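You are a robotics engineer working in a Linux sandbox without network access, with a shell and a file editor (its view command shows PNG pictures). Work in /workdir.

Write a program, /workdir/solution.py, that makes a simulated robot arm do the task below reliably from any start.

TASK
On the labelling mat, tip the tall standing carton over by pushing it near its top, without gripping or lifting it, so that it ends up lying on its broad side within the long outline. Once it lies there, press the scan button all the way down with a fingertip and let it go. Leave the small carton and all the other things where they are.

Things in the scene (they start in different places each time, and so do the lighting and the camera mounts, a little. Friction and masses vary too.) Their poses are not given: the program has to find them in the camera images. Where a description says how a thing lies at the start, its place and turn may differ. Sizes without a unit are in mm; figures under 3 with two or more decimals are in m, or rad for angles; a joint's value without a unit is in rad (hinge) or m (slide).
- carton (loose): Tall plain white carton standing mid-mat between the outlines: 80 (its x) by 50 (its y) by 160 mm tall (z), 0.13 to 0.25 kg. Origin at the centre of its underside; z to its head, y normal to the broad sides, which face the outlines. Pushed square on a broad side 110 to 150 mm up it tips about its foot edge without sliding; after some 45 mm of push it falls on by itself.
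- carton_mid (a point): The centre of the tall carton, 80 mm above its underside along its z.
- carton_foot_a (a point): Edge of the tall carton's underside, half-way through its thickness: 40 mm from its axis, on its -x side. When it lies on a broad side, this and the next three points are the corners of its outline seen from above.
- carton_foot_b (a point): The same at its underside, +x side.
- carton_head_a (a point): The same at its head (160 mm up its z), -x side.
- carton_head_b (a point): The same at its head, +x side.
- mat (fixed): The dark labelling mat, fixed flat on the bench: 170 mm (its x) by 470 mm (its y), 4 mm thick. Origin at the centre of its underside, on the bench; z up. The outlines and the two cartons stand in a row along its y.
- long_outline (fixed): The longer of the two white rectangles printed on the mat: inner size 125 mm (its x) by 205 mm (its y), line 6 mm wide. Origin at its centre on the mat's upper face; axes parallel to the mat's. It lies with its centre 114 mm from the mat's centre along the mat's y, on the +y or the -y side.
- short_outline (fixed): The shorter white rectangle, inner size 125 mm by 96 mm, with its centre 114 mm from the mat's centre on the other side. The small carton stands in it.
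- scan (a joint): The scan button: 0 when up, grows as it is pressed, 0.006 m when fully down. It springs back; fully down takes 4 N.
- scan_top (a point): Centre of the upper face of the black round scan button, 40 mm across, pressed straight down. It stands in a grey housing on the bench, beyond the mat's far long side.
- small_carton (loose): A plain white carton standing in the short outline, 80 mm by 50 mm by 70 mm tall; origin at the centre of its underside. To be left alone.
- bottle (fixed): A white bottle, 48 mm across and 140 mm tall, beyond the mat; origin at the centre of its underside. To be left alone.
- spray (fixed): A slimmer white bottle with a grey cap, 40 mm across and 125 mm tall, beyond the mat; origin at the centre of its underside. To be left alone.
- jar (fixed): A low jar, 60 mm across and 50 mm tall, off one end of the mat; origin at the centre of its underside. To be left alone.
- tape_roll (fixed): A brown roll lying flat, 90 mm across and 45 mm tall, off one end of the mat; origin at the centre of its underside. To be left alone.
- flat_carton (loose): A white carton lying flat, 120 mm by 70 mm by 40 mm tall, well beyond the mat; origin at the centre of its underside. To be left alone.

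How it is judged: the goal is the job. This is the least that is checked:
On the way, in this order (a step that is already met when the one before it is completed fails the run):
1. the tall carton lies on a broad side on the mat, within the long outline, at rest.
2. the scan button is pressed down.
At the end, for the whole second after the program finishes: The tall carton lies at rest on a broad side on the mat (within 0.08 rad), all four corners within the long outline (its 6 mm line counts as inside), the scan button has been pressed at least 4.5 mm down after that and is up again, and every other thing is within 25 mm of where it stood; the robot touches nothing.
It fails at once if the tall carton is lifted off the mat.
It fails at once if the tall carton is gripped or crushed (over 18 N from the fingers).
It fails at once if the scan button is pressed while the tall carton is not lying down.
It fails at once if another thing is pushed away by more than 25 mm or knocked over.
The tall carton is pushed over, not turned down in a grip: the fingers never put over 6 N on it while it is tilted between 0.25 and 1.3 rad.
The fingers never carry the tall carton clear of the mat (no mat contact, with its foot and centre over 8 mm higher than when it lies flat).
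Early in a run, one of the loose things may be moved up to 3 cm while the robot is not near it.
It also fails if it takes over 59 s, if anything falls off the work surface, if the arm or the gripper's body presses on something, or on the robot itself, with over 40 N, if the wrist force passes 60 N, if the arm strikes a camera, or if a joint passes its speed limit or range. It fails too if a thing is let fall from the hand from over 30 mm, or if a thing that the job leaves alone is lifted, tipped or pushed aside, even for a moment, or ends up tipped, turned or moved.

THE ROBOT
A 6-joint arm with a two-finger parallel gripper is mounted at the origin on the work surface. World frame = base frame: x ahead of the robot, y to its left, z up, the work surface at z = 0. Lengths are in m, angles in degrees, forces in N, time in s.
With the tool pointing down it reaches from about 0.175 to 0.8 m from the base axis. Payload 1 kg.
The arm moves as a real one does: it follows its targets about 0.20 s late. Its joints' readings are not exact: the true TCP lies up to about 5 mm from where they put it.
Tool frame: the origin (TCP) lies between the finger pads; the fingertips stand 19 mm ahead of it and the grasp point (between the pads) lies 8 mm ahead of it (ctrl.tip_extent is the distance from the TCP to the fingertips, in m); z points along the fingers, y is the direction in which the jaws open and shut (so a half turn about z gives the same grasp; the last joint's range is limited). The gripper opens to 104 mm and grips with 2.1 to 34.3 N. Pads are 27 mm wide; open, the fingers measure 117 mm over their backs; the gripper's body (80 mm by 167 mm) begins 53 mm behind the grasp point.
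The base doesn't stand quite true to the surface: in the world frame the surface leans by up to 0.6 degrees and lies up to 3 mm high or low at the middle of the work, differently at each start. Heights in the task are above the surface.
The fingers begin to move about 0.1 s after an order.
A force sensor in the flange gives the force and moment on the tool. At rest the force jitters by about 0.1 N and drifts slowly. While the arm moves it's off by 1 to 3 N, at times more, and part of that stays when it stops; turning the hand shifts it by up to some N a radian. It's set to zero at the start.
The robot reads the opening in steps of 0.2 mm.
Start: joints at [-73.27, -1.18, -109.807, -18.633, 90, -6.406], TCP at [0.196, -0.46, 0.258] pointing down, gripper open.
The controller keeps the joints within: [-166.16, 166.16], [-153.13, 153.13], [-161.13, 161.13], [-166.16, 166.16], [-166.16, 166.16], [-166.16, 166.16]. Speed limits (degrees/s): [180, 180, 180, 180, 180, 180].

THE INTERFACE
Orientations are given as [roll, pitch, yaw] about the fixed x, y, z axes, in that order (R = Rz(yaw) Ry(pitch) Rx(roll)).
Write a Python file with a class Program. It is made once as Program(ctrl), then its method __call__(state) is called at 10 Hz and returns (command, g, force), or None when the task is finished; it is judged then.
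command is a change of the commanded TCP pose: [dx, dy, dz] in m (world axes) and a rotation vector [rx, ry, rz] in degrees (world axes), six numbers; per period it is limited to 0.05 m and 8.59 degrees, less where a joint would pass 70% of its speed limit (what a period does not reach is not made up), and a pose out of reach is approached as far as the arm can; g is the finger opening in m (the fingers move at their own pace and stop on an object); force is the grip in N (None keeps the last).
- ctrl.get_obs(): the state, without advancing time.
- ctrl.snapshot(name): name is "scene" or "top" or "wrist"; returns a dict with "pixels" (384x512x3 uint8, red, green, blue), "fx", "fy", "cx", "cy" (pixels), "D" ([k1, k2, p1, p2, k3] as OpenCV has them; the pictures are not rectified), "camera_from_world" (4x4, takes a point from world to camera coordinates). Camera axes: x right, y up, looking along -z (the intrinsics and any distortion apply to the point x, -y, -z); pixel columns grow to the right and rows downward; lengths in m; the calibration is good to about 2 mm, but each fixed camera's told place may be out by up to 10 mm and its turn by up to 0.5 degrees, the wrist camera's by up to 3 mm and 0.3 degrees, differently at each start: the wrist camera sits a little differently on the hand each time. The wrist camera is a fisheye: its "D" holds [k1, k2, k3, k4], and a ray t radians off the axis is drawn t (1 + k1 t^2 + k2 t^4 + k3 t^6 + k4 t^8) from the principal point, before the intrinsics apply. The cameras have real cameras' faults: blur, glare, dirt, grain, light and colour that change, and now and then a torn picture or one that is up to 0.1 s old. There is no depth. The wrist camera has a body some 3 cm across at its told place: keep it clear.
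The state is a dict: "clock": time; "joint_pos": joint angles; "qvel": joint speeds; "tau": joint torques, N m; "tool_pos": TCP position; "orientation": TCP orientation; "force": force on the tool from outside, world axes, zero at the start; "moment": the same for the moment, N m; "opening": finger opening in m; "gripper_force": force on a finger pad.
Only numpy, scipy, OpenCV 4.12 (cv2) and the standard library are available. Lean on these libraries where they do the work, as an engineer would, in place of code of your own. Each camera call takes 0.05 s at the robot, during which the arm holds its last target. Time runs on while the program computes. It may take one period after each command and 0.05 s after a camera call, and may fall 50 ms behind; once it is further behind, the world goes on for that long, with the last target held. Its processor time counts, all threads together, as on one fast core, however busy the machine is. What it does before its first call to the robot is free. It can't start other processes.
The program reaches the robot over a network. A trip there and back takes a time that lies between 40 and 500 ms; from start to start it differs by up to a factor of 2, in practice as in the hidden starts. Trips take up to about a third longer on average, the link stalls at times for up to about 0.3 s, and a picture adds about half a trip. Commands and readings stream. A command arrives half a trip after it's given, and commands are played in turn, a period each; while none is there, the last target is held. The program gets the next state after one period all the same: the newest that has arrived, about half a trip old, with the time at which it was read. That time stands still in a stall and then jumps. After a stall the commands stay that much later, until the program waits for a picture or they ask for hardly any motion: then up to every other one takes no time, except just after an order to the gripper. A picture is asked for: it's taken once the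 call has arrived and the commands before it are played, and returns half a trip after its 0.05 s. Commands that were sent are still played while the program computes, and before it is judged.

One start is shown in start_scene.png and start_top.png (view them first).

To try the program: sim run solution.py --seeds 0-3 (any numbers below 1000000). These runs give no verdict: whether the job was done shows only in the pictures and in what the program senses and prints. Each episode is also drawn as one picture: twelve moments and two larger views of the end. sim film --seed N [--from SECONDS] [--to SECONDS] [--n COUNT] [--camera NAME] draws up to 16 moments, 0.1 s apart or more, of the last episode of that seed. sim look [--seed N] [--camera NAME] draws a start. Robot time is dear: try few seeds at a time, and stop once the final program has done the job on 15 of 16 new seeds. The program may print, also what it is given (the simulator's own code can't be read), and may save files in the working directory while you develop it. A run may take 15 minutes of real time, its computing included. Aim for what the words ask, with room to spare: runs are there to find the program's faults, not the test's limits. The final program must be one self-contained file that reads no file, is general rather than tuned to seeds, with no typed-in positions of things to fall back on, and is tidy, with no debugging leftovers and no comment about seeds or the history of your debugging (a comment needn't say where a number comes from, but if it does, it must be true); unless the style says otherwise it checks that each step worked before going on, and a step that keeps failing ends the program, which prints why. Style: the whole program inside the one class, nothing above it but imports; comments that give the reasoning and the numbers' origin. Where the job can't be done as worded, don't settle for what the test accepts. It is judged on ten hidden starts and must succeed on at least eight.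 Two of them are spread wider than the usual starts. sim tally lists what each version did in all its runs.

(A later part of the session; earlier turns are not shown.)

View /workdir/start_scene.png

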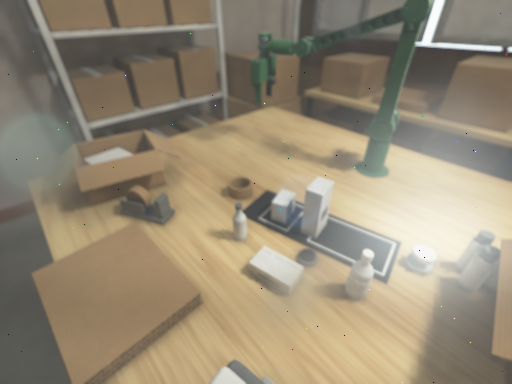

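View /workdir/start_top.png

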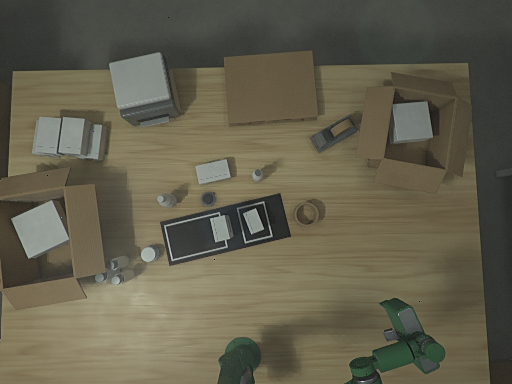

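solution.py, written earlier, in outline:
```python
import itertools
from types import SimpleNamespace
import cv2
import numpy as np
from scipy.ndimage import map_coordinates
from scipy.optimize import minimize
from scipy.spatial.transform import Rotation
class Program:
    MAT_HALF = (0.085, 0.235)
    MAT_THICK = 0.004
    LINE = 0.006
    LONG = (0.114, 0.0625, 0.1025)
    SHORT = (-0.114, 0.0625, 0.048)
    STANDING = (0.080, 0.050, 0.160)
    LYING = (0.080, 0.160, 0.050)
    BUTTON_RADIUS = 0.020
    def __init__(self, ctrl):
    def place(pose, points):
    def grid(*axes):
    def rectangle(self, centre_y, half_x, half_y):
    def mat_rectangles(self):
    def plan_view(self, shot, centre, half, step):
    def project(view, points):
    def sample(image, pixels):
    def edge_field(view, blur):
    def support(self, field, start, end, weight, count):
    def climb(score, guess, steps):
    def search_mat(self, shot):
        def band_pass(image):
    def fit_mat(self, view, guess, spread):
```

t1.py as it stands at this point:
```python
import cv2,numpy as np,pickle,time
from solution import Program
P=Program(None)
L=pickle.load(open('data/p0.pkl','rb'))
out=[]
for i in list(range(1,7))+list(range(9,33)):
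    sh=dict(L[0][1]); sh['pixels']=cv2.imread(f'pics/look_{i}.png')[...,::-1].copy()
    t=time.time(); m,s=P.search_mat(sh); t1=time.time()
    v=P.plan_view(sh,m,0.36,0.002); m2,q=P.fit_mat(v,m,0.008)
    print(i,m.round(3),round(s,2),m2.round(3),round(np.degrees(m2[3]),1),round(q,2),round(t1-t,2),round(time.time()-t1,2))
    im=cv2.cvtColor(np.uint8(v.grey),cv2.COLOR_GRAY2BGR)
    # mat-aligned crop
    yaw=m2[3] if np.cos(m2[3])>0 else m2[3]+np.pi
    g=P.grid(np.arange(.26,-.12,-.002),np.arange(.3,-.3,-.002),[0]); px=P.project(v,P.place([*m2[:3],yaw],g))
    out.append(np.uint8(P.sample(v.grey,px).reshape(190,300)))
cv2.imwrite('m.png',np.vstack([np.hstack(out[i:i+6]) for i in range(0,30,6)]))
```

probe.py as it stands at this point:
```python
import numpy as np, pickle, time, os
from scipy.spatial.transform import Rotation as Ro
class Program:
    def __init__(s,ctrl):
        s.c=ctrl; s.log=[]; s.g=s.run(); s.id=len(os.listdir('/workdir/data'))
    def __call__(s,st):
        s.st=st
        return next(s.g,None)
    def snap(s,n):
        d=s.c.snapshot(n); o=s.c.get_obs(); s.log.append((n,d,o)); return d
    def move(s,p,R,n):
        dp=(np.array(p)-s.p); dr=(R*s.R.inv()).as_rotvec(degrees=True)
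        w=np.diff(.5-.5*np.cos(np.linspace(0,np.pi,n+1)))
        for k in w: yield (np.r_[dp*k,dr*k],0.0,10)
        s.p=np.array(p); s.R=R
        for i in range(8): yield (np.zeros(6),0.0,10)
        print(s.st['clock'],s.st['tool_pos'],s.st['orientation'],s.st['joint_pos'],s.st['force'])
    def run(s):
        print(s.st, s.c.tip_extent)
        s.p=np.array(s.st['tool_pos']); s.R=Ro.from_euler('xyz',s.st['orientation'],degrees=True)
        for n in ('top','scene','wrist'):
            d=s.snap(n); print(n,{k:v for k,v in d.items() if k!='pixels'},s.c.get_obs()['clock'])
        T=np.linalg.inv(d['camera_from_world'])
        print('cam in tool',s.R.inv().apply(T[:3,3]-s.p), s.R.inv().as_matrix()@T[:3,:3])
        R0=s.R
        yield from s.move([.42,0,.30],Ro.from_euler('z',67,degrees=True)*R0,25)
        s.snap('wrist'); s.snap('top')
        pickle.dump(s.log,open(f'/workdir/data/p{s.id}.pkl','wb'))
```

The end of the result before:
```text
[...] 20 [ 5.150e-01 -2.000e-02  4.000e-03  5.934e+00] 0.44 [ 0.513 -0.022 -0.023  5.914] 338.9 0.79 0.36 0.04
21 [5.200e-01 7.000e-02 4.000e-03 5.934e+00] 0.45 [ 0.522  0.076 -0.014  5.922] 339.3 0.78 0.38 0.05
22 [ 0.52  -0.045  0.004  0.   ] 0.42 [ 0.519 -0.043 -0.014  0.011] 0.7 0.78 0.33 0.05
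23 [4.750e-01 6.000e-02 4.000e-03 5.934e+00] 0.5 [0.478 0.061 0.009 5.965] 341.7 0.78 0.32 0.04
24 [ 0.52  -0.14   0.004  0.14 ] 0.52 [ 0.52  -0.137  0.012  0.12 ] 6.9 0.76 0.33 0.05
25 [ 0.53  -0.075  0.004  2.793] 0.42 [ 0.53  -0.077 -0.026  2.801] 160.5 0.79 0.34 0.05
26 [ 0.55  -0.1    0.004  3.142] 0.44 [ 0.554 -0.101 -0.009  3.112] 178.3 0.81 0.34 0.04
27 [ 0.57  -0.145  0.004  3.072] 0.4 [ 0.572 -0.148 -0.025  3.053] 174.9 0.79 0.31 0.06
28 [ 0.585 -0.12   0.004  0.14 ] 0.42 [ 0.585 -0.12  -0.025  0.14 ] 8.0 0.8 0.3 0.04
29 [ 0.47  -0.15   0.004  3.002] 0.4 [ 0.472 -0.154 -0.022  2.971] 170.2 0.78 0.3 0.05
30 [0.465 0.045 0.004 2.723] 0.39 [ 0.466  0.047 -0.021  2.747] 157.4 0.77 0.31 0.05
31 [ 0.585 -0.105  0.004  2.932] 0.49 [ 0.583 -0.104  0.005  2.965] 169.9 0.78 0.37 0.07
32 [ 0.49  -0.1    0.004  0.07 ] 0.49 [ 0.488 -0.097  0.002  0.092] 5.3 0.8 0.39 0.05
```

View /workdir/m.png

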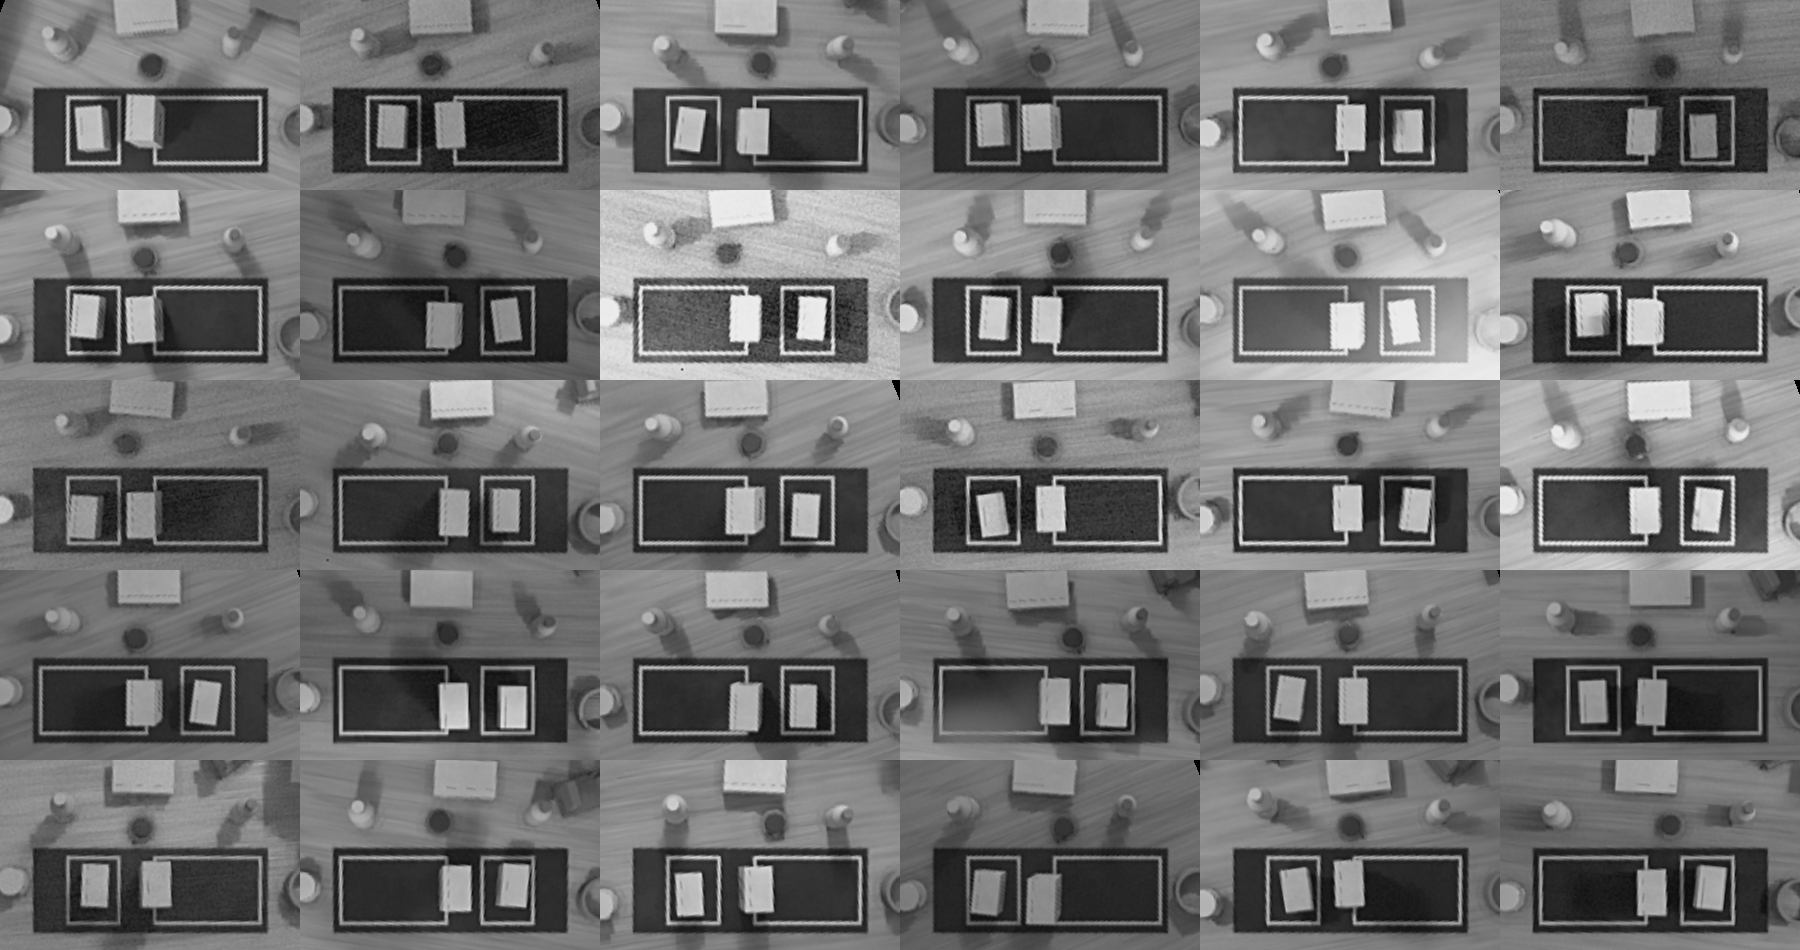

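```bash
cd /workdir; cat >> solution.py <<'E'

    def fit_carton(self, view, mat, size, centre_y, spread):
        faces = np.vstack([np.eye(3), -np.eye(3)])
        middle = np.array([0, 0, size[2] / 2])
        pairs = [(i, j) for i, j in itertools.combinations(range(6), 2) if j - i != 3]
        first, second = np.transpose(pairs)
        along = np.cross(faces[first], faces[second])
        start, end = (middle + (faces[first] + faces[second] + s * along) * size / 2 for s in (-1, 1))
        known = np.ones(view.grey.shape, np.uint8)
        for corners, _ in self.mat_rectangles():
            pixels = self.project(view, self.place(mat, corners))
            cv2.polylines(known, [np.int32(pixels * 16)], True, 0, 4, cv2.LINE_8, 4)
        coarse, fine = ([g * known for g in self.edge_field(view, blur)] for blur in (2.5, 1.2))

        def score(local, field, count=16):
            pose = self.on_mat(mat, local)
            centres = self.place(pose, middle + faces * size / 2)
            normals = self.place(pose * [0, 0, 0, 1], faces)
            seen = np.sum((view.eye - centres) * normals, -1) > 0
            return self.support(field, self.project(view, self.place(pose, start)),
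                                self.project(view, self.place(pose, end)),
                                1.0 * seen[..., first] - seen[..., second], count)

        shifts = np.arange(-spread, spread + 1e-6, 0.005)
        poses = self.grid(shifts, centre_y + shifts, np.radians(np.arange(-18, 19, 6)))
        pose = poses[np.argmax(score(poses, coarse, 4))]
        steps = np.array([0.002, 0.002, 0.03])
        pose, _ = self.climb(lambda p: score(p, coarse), pose, steps)
        return self.climb(lambda p: score(p, fine), pose, steps / 2)

    def on_mat(self, mat, local):
        local = np.asarray(local, float)
        xyz = self.place(mat, local.reshape(-1, 3) * [1, 1, 0]).reshape(local.shape)
        return np.concatenate([xyz, mat[3] + local[..., 2:]], -1)
E
cat > t2.py <<'E'
import cv2,numpy as np,pickle,time
from solution import Program
P=Program(None)
L=pickle.load(open('data/p0.pkl','rb'))
m,s=P.search_mat(L[0][1]); print(m)
for k in (0,3,4):
    t=time.time();v=P.plan_view(L[k][1],m,0.36,0.0015); m2,q=P.fit_mat(v,m,0.028); t1=time.time()
    c,q2=P.fit_carton(v,m2,np.array(P.STANDING),0,0.045)
    print(m2,q,c,q2,t1-t,time.time()-t1)
E
python3 t2.py
```

```text
[0.53       0.04       0.004      2.72271363]
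[0.52484576 0.03684725 0.00993545 2.7489672 ] 0.8120267967856536 [ 0.00673472 -0.00098607  0.03796021] 0.6815484531435648 0.0724027156829834 0.07950353622436523
[0.51271313 0.03620893 0.00637428 2.75729747] 0.7238303164311412 [ 0.00531609 -0.0002285   0.00686314] 0.6372981310177414 0.07199382781982422 0.08050870895385742
[0.52486764 0.03684689 0.00993321 2.74877312] 0.7585871740437736 [ 0.00690802 -0.00098479  0.03279287] 0.6824866142450857 0.07720184326171875 0.08463335037231445
```

```bash
cd /workdir; cat >> solution.py <<'E'

    def fit_button(self, views, mat):
        angles = np.linspace(0, -2 * np.pi, 25)
        ring = self.BUTTON_RADIUS * np.c_[np.cos(angles), np.sin(angles), 0 * angles]

        def score(points, fields):
            rims = [self.project(view, points[..., None, :] + ring) for view in views]
            return np.mean([self.support(field, rim[..., :-1, :], rim[..., 1:, :], np.ones(24), 1)
                            for field, rim in zip(fields, rims)], 0)

        coarse, fine = ([self.edge_field(view, blur) for view in views] for blur in (2.0, 1.2))
        far = np.sign(mat[:2] @ [np.cos(mat[3]), np.sin(mat[3])])
        points = self.place(mat, self.grid(far * np.arange(0.105, 0.19, 0.004), np.arange(-0.12, 0.12, 0.004), [0.02]))
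        shade = np.mean([self.sample(view.grey, self.project(view, points[:, None] + 0.7 * ring)).mean(-1)
                         for view in views], 0)
        point = points[np.argmax(score(points, coarse) - shade / np.median(shade))]
        steps = np.array([0.002, 0.002, 0.004])
        point, _ = self.climb(lambda p: score(p, coarse), point, steps)
        return self.climb(lambda p: score(p, fine), point, steps / 2)

    # ------------------------------------------------------------------ motion

    def __call__(self, state):
        self.state = state
        if not hasattr(self, "job"):
            self.job = self.run()
        return next(self.job, None)

    def command(self, shift=(0, 0, 0), turn=(0, 0, 0)):
        return np.r_[shift, turn], 0.0, 5.0

    def wait(self, periods):
        for _ in range(periods):
            yield self.command()

    def read_pose(self):
        rotation = Rotation.from_euler("xyz", self.state["orientation"], degrees=True)
        return self.state["tool_pos"] + rotation.apply([0, 0, self.ctrl.tip_extent]), rotation

    def move(self, tip, rotation=None, speed=0.25):
        rotation = self.rotation if rotation is None else rotation
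        reach = [0, 0, self.ctrl.tip_extent]
        shift = tip - rotation.apply(reach) - self.tip + self.rotation.apply(reach)
        turn = (rotation * self.rotation.inv()).as_rotvec(degrees=True)
        periods = int(10 * max(np.linalg.norm(shift) / speed, np.linalg.norm(turn) / 45)) + 3
        self.tip, self.rotation = np.array(tip), rotation
        for share in np.diff(0.5 - 0.5 * np.cos(np.linspace(0, np.pi, periods + 1))):
            yield self.command(shift * share, turn * share)

    def settle(self):
        for _ in range(20):
            yield self.command()
            tip, rotation = self.read_pose()
            if np.linalg.norm(tip - self.tip) < 0.008 and np.abs(self.state["qvel"]).max() < 0.6:
                break
        print("settled", self.state["clock"], _, (tip - self.tip).round(4))

    @staticmethod
    def pointing_down(yaw):
        return Rotation.from_euler("xyz", [np.pi, 0, yaw])

    def look(self, mat, name="wrist"):
        view = self.plan_view(self.ctrl.snapshot(name), mat, 0.36, 0.0015)
        mat, quality = self.fit_mat(view, mat, 0.032)
        print("mat", mat.round(4), round(quality, 2))
        return view, mat

    def run(self):
        self.tip, self.rotation = self.read_pose()
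        mat, _ = self.search_mat(self.ctrl.snapshot("top"))
        far = np.sign(mat[:2] @ [np.cos(mat[3]), np.sin(mat[3])])
        out = np.angle(far * np.exp(1j * mat[3]))
        yield from self.move(self.place(mat, [[-0.02 * far, 0, 0.32]])[0], self.pointing_down(out))
        yield from self.settle()
        a, mat = self.look(mat)
        carton, q = self.fit_carton(a, mat, np.array(self.STANDING), 0, 0.045)
        print("carton", carton.round(4), q, self.fit_button([a], mat))
        pose = self.on_mat(mat, carton)
        lean = Rotation.from_rotvec(np.radians(20) * np.array([np.cos(pose[3]), np.sin(pose[3]), 0]))
        yield from self.move(self.place(pose, [[0, -0.05, 0.21]])[0], lean * self.pointing_down(out + carton[2]))
        yield from self.settle()
        b, mat = self.look(mat)
        carton, q = self.fit_carton(b, mat, np.array(self.STANDING), 0, 0.045)
        print("carton", carton.round(4), q, self.fit_button([a, b], mat))
        pose = self.on_mat(mat, carton)
        yield from self.move(self.place(pose, [[0, -0.05, 0.135]])[0], speed=0.12)
        yield from self.move(self.place(pose, [[0, 0.030, 0.135]])[0], speed=0.035)
        yield from self.wait(3)
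        yield from self.move(self.place(mat, [[-0.02 * far, 0.08, 0.30]])[0], self.pointing_down(out))
        yield from self.settle()
        c, mat = self.look(mat)
        carton, q = self.fit_carton(c, mat, np.array(self.LYING), 0.114, 0.05)
        button, q2 = self.fit_button([a, b, c], mat)
        print("lying", carton.round(4), q, button, q2)
        yield from self.move(button + [0, 0, 0.17], self.pointing_down(out + np.pi / 2))
        yield from self.settle()
        d = self.plan_view(self.ctrl.snapshot("wrist"), mat, 0.36, 0.0015)
        print("button", self.fit_button([d], mat), self.fit_button([a, b, c, d], mat))
        yield from self.move(button + [0, 0, 0.012], speed=0.12)
        yield from self.settle()
        zero = self.state["force"]
        for k in range(150):
            self.tip[2] -= 0.0002
            yield self.command([0, 0, -0.0002])
            f = self.state["force"] - zero
            if k % 2 == 0: print(round(self.state["clock"], 2), round(1000 * (self.tip[2] - button[2]), 1), round(1000 * (self.read_pose()[0][2] - button[2]), 2), f.round(2))
            if f[2] > 9:
                break
        yield from self.move(button + [0, 0, 0.17])
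        yield from self.settle()
E
cat > devtail.py <<'E'


import pickle, os
_Base = Program
class _Ctl:
    def __init__(s, c): s.c = c; s.log = []; s.tip_extent = c.tip_extent
    def get_obs(s): return s.c.get_obs()
    def snapshot(s, n):
        d = s.c.snapshot(n); s.log.append((n, d)); return d
class Program(_Base):
    def __init__(s, c):
        super().__init__(_Ctl(c)); s._id = len(os.listdir('/workdir/data')); s._st = []
        while True:
            try: open(f'/workdir/data/r{s._id}.pkl', 'x').close(); break
            except FileExistsError: s._id += 1
        print('log', s._id)
    def __call__(s, st):
        s._st.append(st)
        r = super().__call__(st)
        if r is None: pickle.dump((s.ctrl.log, s._st), open(f'/workdir/data/r{s._id}.pkl', 'wb'))
        return r
E
cat solution.py devtail.py > dev.py; sim run dev.py --seeds 1
```

```text
seed 1: ran (31.73 s, 0.38 s of it while the program computed)
  peaks (forces smoothed over 0.04 s; joint_speed as a share of its limit): {'wrist_N': 14.83, 'joint_speed': 0.3}
  printed:
    log 1
    settled 4.025 5 [ 0.0016 -0.0017  0.0034]
    mat [5.605e-01 1.424e-01 2.000e-03 3.504e+00] 0.82
    carton [-0.0075  0.0032 -0.0357] 0.756790739573365 (array([0.67707502, 0.18369875, 0.03057781]), np.float64(0.6163767921340305))
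    settled 5.825 6 [ 0.002  -0.0014  0.0041]
    mat [5.6100e-01 1.4200e-01 1.6000e-03 3.5039e+00] 0.72
    carton [-0.0073  0.0021 -0.0372] 0.5925728314986637 (array([0.67843711, 0.18511306, 0.01756948]), np.float64(0.5669974554115406))
    settled 11.6083 6 [ 0.0017 -0.0013  0.0027]
    mat [5.6070e-01 1.4290e-01 3.3000e-03 3.5043e+00] 0.86
    lying [-0.0014  0.1058 -0.0361] 0.855494543111537 [0.67909126 0.18483479 0.01568881] 0.5549397054068179
    settled 14.925 5 [ 0.0013 -0.0005  0.0037]
    button (array([0.67932755, 0.19211993, 0.072396  ]), np.float64(0.58888280633074)) (array([0.67941051, 0.1844555 , 0.01702799]), np.float64(0.5061429045858596))
    settled 17.4167 4 [ 0.0017 -0.0013  0.0041]
    17.52 11.8 15.82 [ 0.19 -0.17  0.34]
    17.72 11.4 15.58 [-0.    0.36  0.07]
    17.92 11.0 15.23 [0.18 0.57 0.49]
    18.13 10.6 14.81 [-0.26  0.32  0.55]
    18.32 10.2 14.44 [-0.16 -0.29  0.62]
    18.52 9.8 14.02 [-0.62 -0.05  0.94]
    18.72 9.4 13.64 [-0.12 -0.38  0.54]
    18.93 9.0 13.22 [-0.03 -0.56  0.69]
    19.12 8.6 12.84 [-0.21 -0.86  0.33]
    19.32 8.2 12.44 [ 0.35 -0.7   0.49]
    19.52 7.8 12.02 [ 0.21 -1.2   0.15]
    19.73 7.4 11.62 [-0.4  -0.6   0.22]
    19.92 7.0 11.24 [-0.21 -0.95  0.35]
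    20.12 6.6 10.82 [-0.47 -0.59  0.16]
    20.32 6.2 10.43 [-0.39 -0.55 -0.12]
    20.52 5.8 10.02 [ 0.01 -0.45  0.05]
    20.73 5.4 9.62 [-0.35 -1.14  0.67]
    20.93 5.0 9.23 [-0.34 -0.97  0.42]
    21.12 4.6 8.82 [-0.18 -0.97  0.44]
    21.32 4.2 8.43 [ 0.1  -0.6   0.35]
    21.52 3.8 8.02 [-0.06 -0.33  0.63]
    21.73 3.4 7.63 [-0.34 -0.54  0.79]
    21.92 3.0 7.24 [-0.32 -0.08  0.84]
    22.11 2.6 6.86 [-0.13 -0.03  0.41]
    22.33 2.2 6.41 [-0.13 -0.13  0.72]
    22.53 1.8 6.01 [-0.32  0.04  0.8 ]
    22.73 1.4 5.61 [-0.24 -0.    0.61]
    22.92 1.0 5.24 [0.16 0.44 0.94]
    23.12 0.6 4.82 [-0.36  0.55  1.04]
    23.32 0.2 4.44 [-0.11  0.35  0.98]
    23.52 -0.2 4.04 [0.23 0.46 0.81]
    23.73 -0.6 3.62 [-0.04  0.47  0.54]
    23.91 -1.0 3.26 [0.24 0.32 0.47]
    24.12 -1.4 2.84 [0.15 0.09 0.13]
    24.33 -1.8 2.41 [-0.23  0.19  0.6 ]
    24.52 -2.2 2.02 [-0.07  0.44  0.08]
    24.73 -2.6 1.61 [-0.03  0.56  0.45]
    24.93 -3.0 1.47 [-0.6  -0.14  1.56]
    25.12 -3.4 1.06 [-0.57 -0.15  1.87]
    25.32 -3.8 0.59 [-0.59  0.15  2.33]
    25.52 -4.2 0.17 [-1.    0.07  2.1 ]
    25.73 -4.6 -0.24 [-0.74  0.17  2.32]
    25.93 -5.0 -0.65 [-0.96  0.49  2.41]
    26.12 -5.4 -1.05 [-1.31 -0.14  2.31]
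    26.32 -5.8 -1.45 [-1.07  0.    2.53]
    26.52 -6.2 -1.84 [-1.44 -0.36  2.49]
    26.73 -6.6 -2.26 [-1.78 -0.53  2.97]
    26.8 -7.0 -2.41 [-2.   -0.88  3.37]
    27.12 -7.4 -3.01 [-2.08 -0.93  3.29]
    27.3 -7.8 -3.39 [-2.3  -0.72  3.04]
    27.53 -8.2 -3.87 [-2.68 -0.5   3.32]
    27.73 -8.6 -4.25 [-2.64 -0.44  3.84]
    27.93 -9.0 -4.58 [-3.3  -0.38  4.94]
    28.13 -9.4 -4.63 [-4.77 -0.7   6.47]
    28.32 -9.8 -4.67 [-5.97 -1.09  7.78]
    28.52 -10.2 -4.72 [-7.64 -1.39  9.27]
    settled 30.225 6 [ 0.0013 -0.0014  0.0023]
seed 1 drawn, picture: /workdir/pics/film_2_1.png
1 run
```

View /workdir/pics/film_2_1.png

```bash
cd /workdir; cat > show.py <<'E'
import cv2,numpy as np,pickle,sys
I=[]
for a in sys.argv[1:]:
    L,_=pickle.load(open(f'data/r{a}.pkl','rb'))
    I+=[d['pixels'][...,::-1] for n,d in L if n=='wrist']
while len(I)%4: I.append(I[0]*0)
im=np.vstack([np.hstack(I[i:i+4]) for i in range(0,len(I),4)])
if len(I)==4: im=cv2.resize(np.vstack([np.hstack(I[:2]),np.hstack(I[2:])]),None,fx=1.8,fy=1.8,interpolation=cv2.INTER_CUBIC)
cv2.imwrite('m.png',im)
E
python3 show.py 1; sim film --seed 1 --from 6.8 --to 10.5 --n 12
```

View /workdir/m.png

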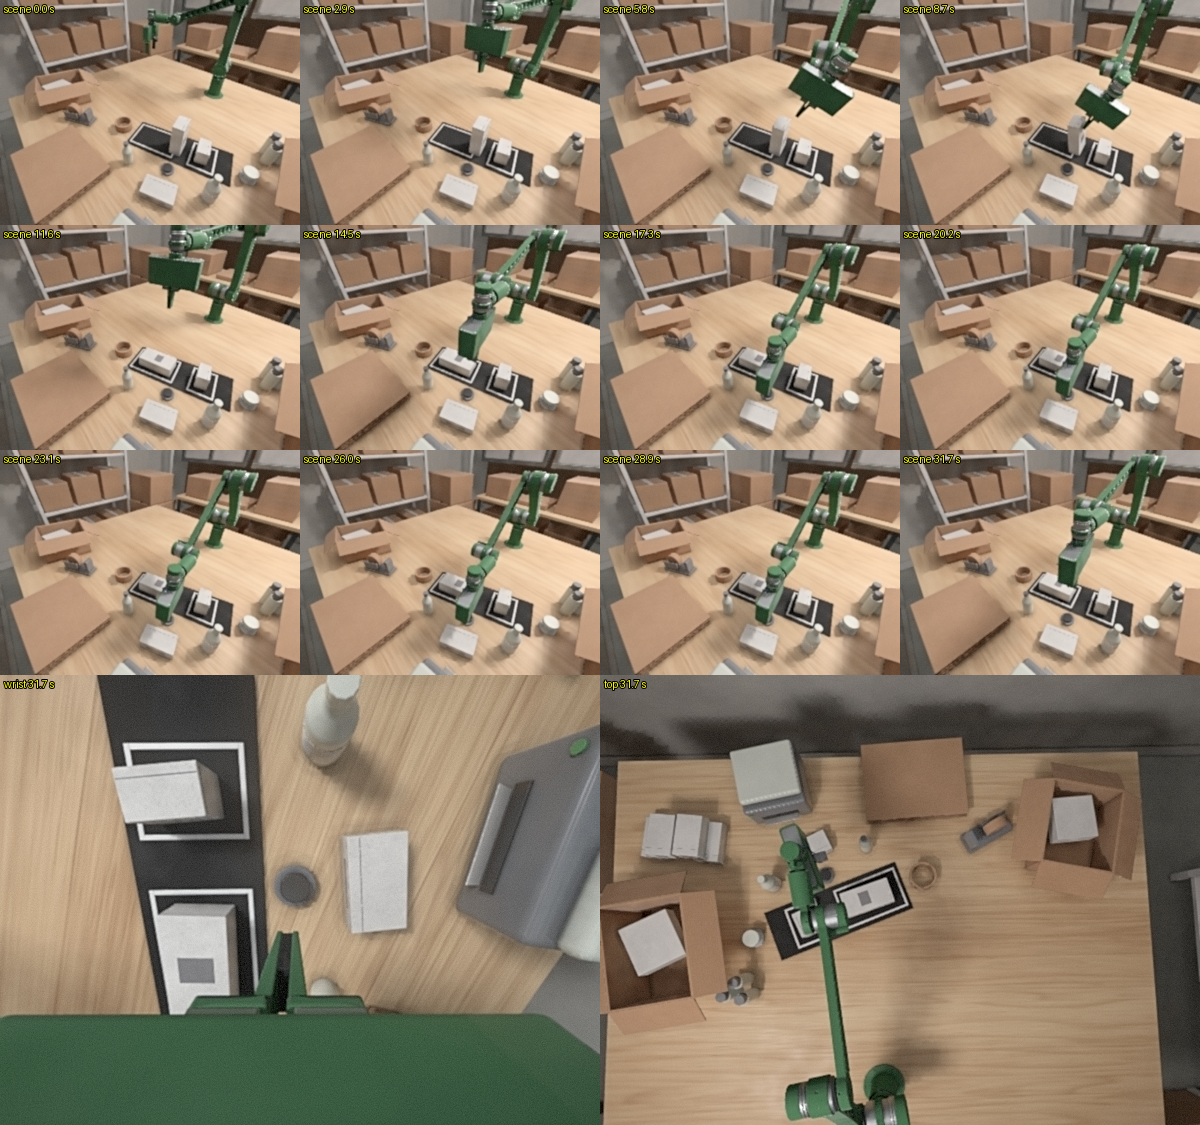

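```text
picture: /workdir/pics/part_0_1.png
```

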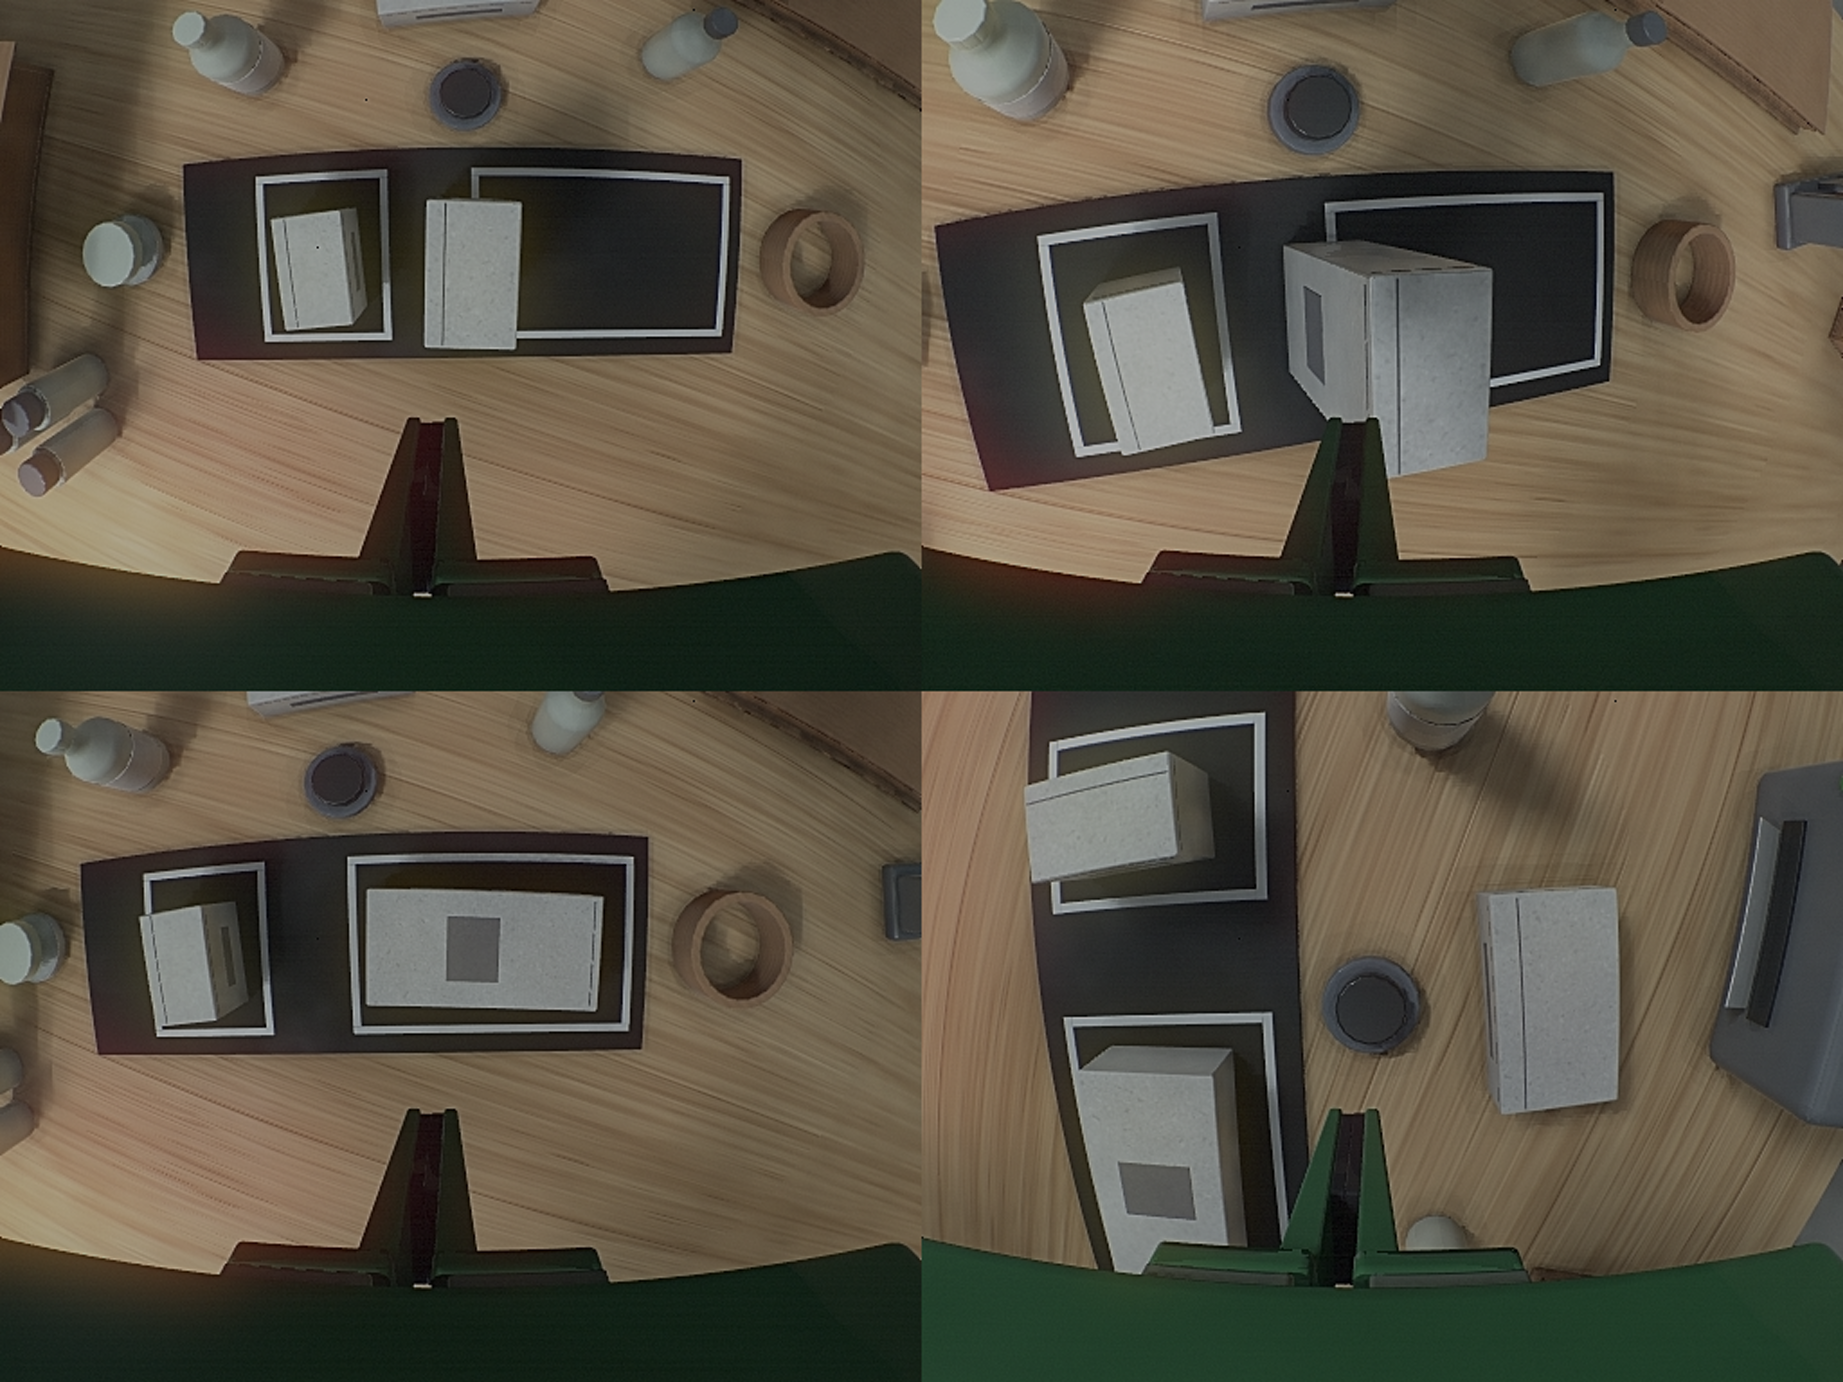

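```bash
cd /workdir; cat > t3.py <<'E'
import cv2,numpy as np,pickle,time
from solution import Program
P=Program(None)
L,S=pickle.load(open('data/r1.pkl','rb'))
q=np.radians([s['joint_pos'] for s in S]); p=np.array([s['tool_pos'] for s in S]); o=np.array([s['orientation'] for s in S])
k=(np.abs(q[:,4]-np.pi/2)<.01)
r=p[:,0]*np.cos(q[:,0])+p[:,1]*np.sin(q[:,0]); lat=-p[:,0]*np.sin(q[:,0])+p[:,1]*np.cos(q[:,0])
for sg in (1,-1):
    a=q[k,1]; b=q[k,1]+sg*q[k,2]
    A=np.vstack([np.c_[-np.sin(a),-np.sin(b),a*0+1,a*0],np.c_[np.cos(a),np.cos(b),a*0,a*0+1]]); y=np.r_[r[k],p[k,2]]
    x=np.linalg.lstsq(A,y,rcond=None)[0]; print(x,np.abs(A@x-y).max(),lat[k].mean())
for s in S[::4][:45]: print(round(s['clock'],1),s['force'].round(1),s['joint_pos'].round(0),round(s['gripper_force'],1))
m,_=P.search_mat(L[0][1])
for n,d in L[:4]:
    v=P.plan_view(d,m,.36,.0015); m2,qq=P.fit_mat(v,m,.032)
    print(n,round(qq,2),'flip',round(P.fit_mat(v,m+[0,0,0,np.pi],.032)[1],2),[round(P.fit_carton(v,m2,np.array(s),c,.045)[1],2) for s,c in ((P.STANDING,0),(P.LYING,.11),((.05,.16,.08),.11))])
L0=pickle.load(open('data/p0.pkl','rb'))
m,s=P.search_mat(L0[1][1]); print('scene',m,s,P.fit_mat(P.plan_view(L0[1][1],m,.36,.002),m,.012))
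E
python3 t3.py
```

View /workdir/pics/part_0_1.png

```text
[-0.33517888  0.03665053  0.48420114  0.63948145] 0.08292678378801804 0.056242198969391984
[-0.3536744   0.34175462  0.85273723  0.71100311] 0.036298543018587315 0.056242198969391984
0.0 [0. 0. 0.] [ -73.   -1. -110.  -18.   90.   -6.] 0.0
0.7 [-0.5 -0.1 -1.2] [ -73.   -1. -110.  -18.   90.   -6.] 0.0
1.1 [ 0.5  0.3 -0.2] [ -70.   -5. -112.  -18.   90.   -8.] 0.0
1.5 [1.1 1.  0.5] [ -62.  -12. -117.  -15.   90.  -10.] 0.0
1.9 [2.5 2.1 0.9] [ -47.  -19. -120.  -11.   90.  -10.] 0.0
2.3 [2.  2.9 0.6] [ -27.  -20. -117.   -8.   90.   -7.] 0.0
2.7 [1.5 2.3 0.7] [  -9.  -12. -109.   -7.   90.   -6.] 0.0
3.1 [2.6 4.5 0.6] [  2.  -3. -99.  -7.  90.  -8.] 0.0
3.5 [0.2 6.  0.3] [  8.   4. -91.  -5.  90. -10.] 0.0
3.9 [0.5 5.9 0.1] [  9.   6. -89.  -5.  90. -11.] 0.0
4.7 [ 0.4  5.7 -0.3] [  9.   6. -88.  -5.  90. -11.] 0.0
5.1 [1.8 5.1 1.1] [ 14.   9. -93. -13.  82.  -5.] 0.0
5.5 [1.5 6.7 0.1] [ 20.  14. -98. -22.  71.   2.] 0.0
6.3 [-0.1  6.3  0.1] [ 20.  15. -98. -23.  70.   2.] 0.0
6.7 [-0.3  5.7  1.2] [ 20.  15. -98. -24.  70.   2.] 0.0
7.1 [0.2 7.5 0.4] [  20.   18. -102.  -30.   70.    2.] 0.0
7.5 [0.2 6.2 0.4] [  20.   21. -103.  -34.   70.    2.] 0.0
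7.9 [ 0.6  6.1 -0.1] [  20.   21. -104.  -35.   70.    1.] 0.0
8.3 [ 0.4  6.4 -0. ] [  18.   21. -104.  -35.   70.   -0.] 0.2
8.7 [0.7 6.5 0. ] [  16.   21. -104.  -36.   70.   -2.] 0.1
9.1 [ 0.1  5.6 -0. ] [  15.   21. -105.  -38.   70.   -4.] 0.0
9.5 [0.8 6.5 0.1] [  13.   21. -105.  -38.   70.   -6.] 0.0
9.9 [ 0.2  6.4 -0.6] [  12.   21. -105.  -39.   70.   -6.] 0.0
10.3 [ 1.7  6.2 -0.7] [  12.   21. -105.  -38.   70.   -7.] 0.0
10.7 [1.  5.1 1. ] [   8.   14. -101.  -28.   78.  -11.] 0.0
11.1 [0.6 5.3 0.1] [  2.   9. -92. -12.  88. -18.] 0.0
11.5 [ 1.8  4.9 -0.1] [  0.   8. -89.  -8.  90. -20.] 0.0
12.3 [ 1.2  4.8 -0.3] [  0.   8. -89.  -8.  90. -20.] 0.0
12.7 [0.1 4.7 1.3] [  1.   9. -89.  -9.  90. -24.] 0.0
13.1 [0.3 6.8 1.2] [  3.  13. -87. -11.  90. -38.] 0.0
13.5 [-1.3  6.6 -0.5] [  5.  20. -84. -14.  91. -57.] 0.0
13.9 [-2.9  7.   0.2] [  8.  26. -79. -16.  91. -78.] 0.0
14.3 [-4.3  6.8  0.8] [ 10.  32. -75. -17.  91. -94.] 0.0
14.7 [-4.   6.3  0.8] [ 10.  34. -73. -17.  91. -99.] 0.0
15.5 [-4.4  6.4  0.2] [  10.   34.  -73.  -17.   91. -100.] 0.0
15.9 [-4.3  6.5  1.5] [  10.   34.  -74.  -18.   91. -100.] 0.0
16.3 [-3.4  7.   1.1] [  10.   37.  -77.  -24.   91. -100.] 0.0
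16.7 [-4.3  7.4  0.2] [  10.   41.  -80.  -31.   91. -100.] 0.0
17.1 [-4.7  7.4  0.8] [  10.   45.  -81.  -36.   91. -100.] 0.0
17.5 [-3.8  6.2  0.4] [  10.   46.  -81.  -37.   91. -100.] 0.0
17.9 [-3.8  7.   0.6] [  10.   46.  -81.  -37.   91. -100.] 0.0
18.3 [-4.1  6.1  0.7] [  10.   46.  -81.  -37.   91. -100.] 0.0
18.7 [-4.1  6.   0.6] [  10.   46.  -81.  -37.   91. -100.] 0.0
19.1 [-4.2  5.6  0.4] [  10.   46.  -81.  -37.   91. -100.] 0.0
19.5 [-3.7  5.2  0.2] [  10.   46.  -81.  -37.   91. -100.] 0.0
top 0.81 flip 0.53 [np.float64(0.76), np.float64(0.16), np.float64(0.14)]
wrist 0.82 flip 0.53 [np.float64(0.76), np.float64(0.21), np.float64(0.02)]
wrist 0.72 flip 0.42 [np.float64(0.6), np.float64(0.19), np.float64(0.18)]
wrist 0.86 flip 0.52 [np.float64(0.24), np.float64(0.85), np.float64(0.43)]
scene [0.5        0.025      0.004      2.72271363] 0.48677119612693787 (array([0.51581405, 0.03511784, 0.0199762 , 2.75298055]), np.float64(0.45538386201048653))
```

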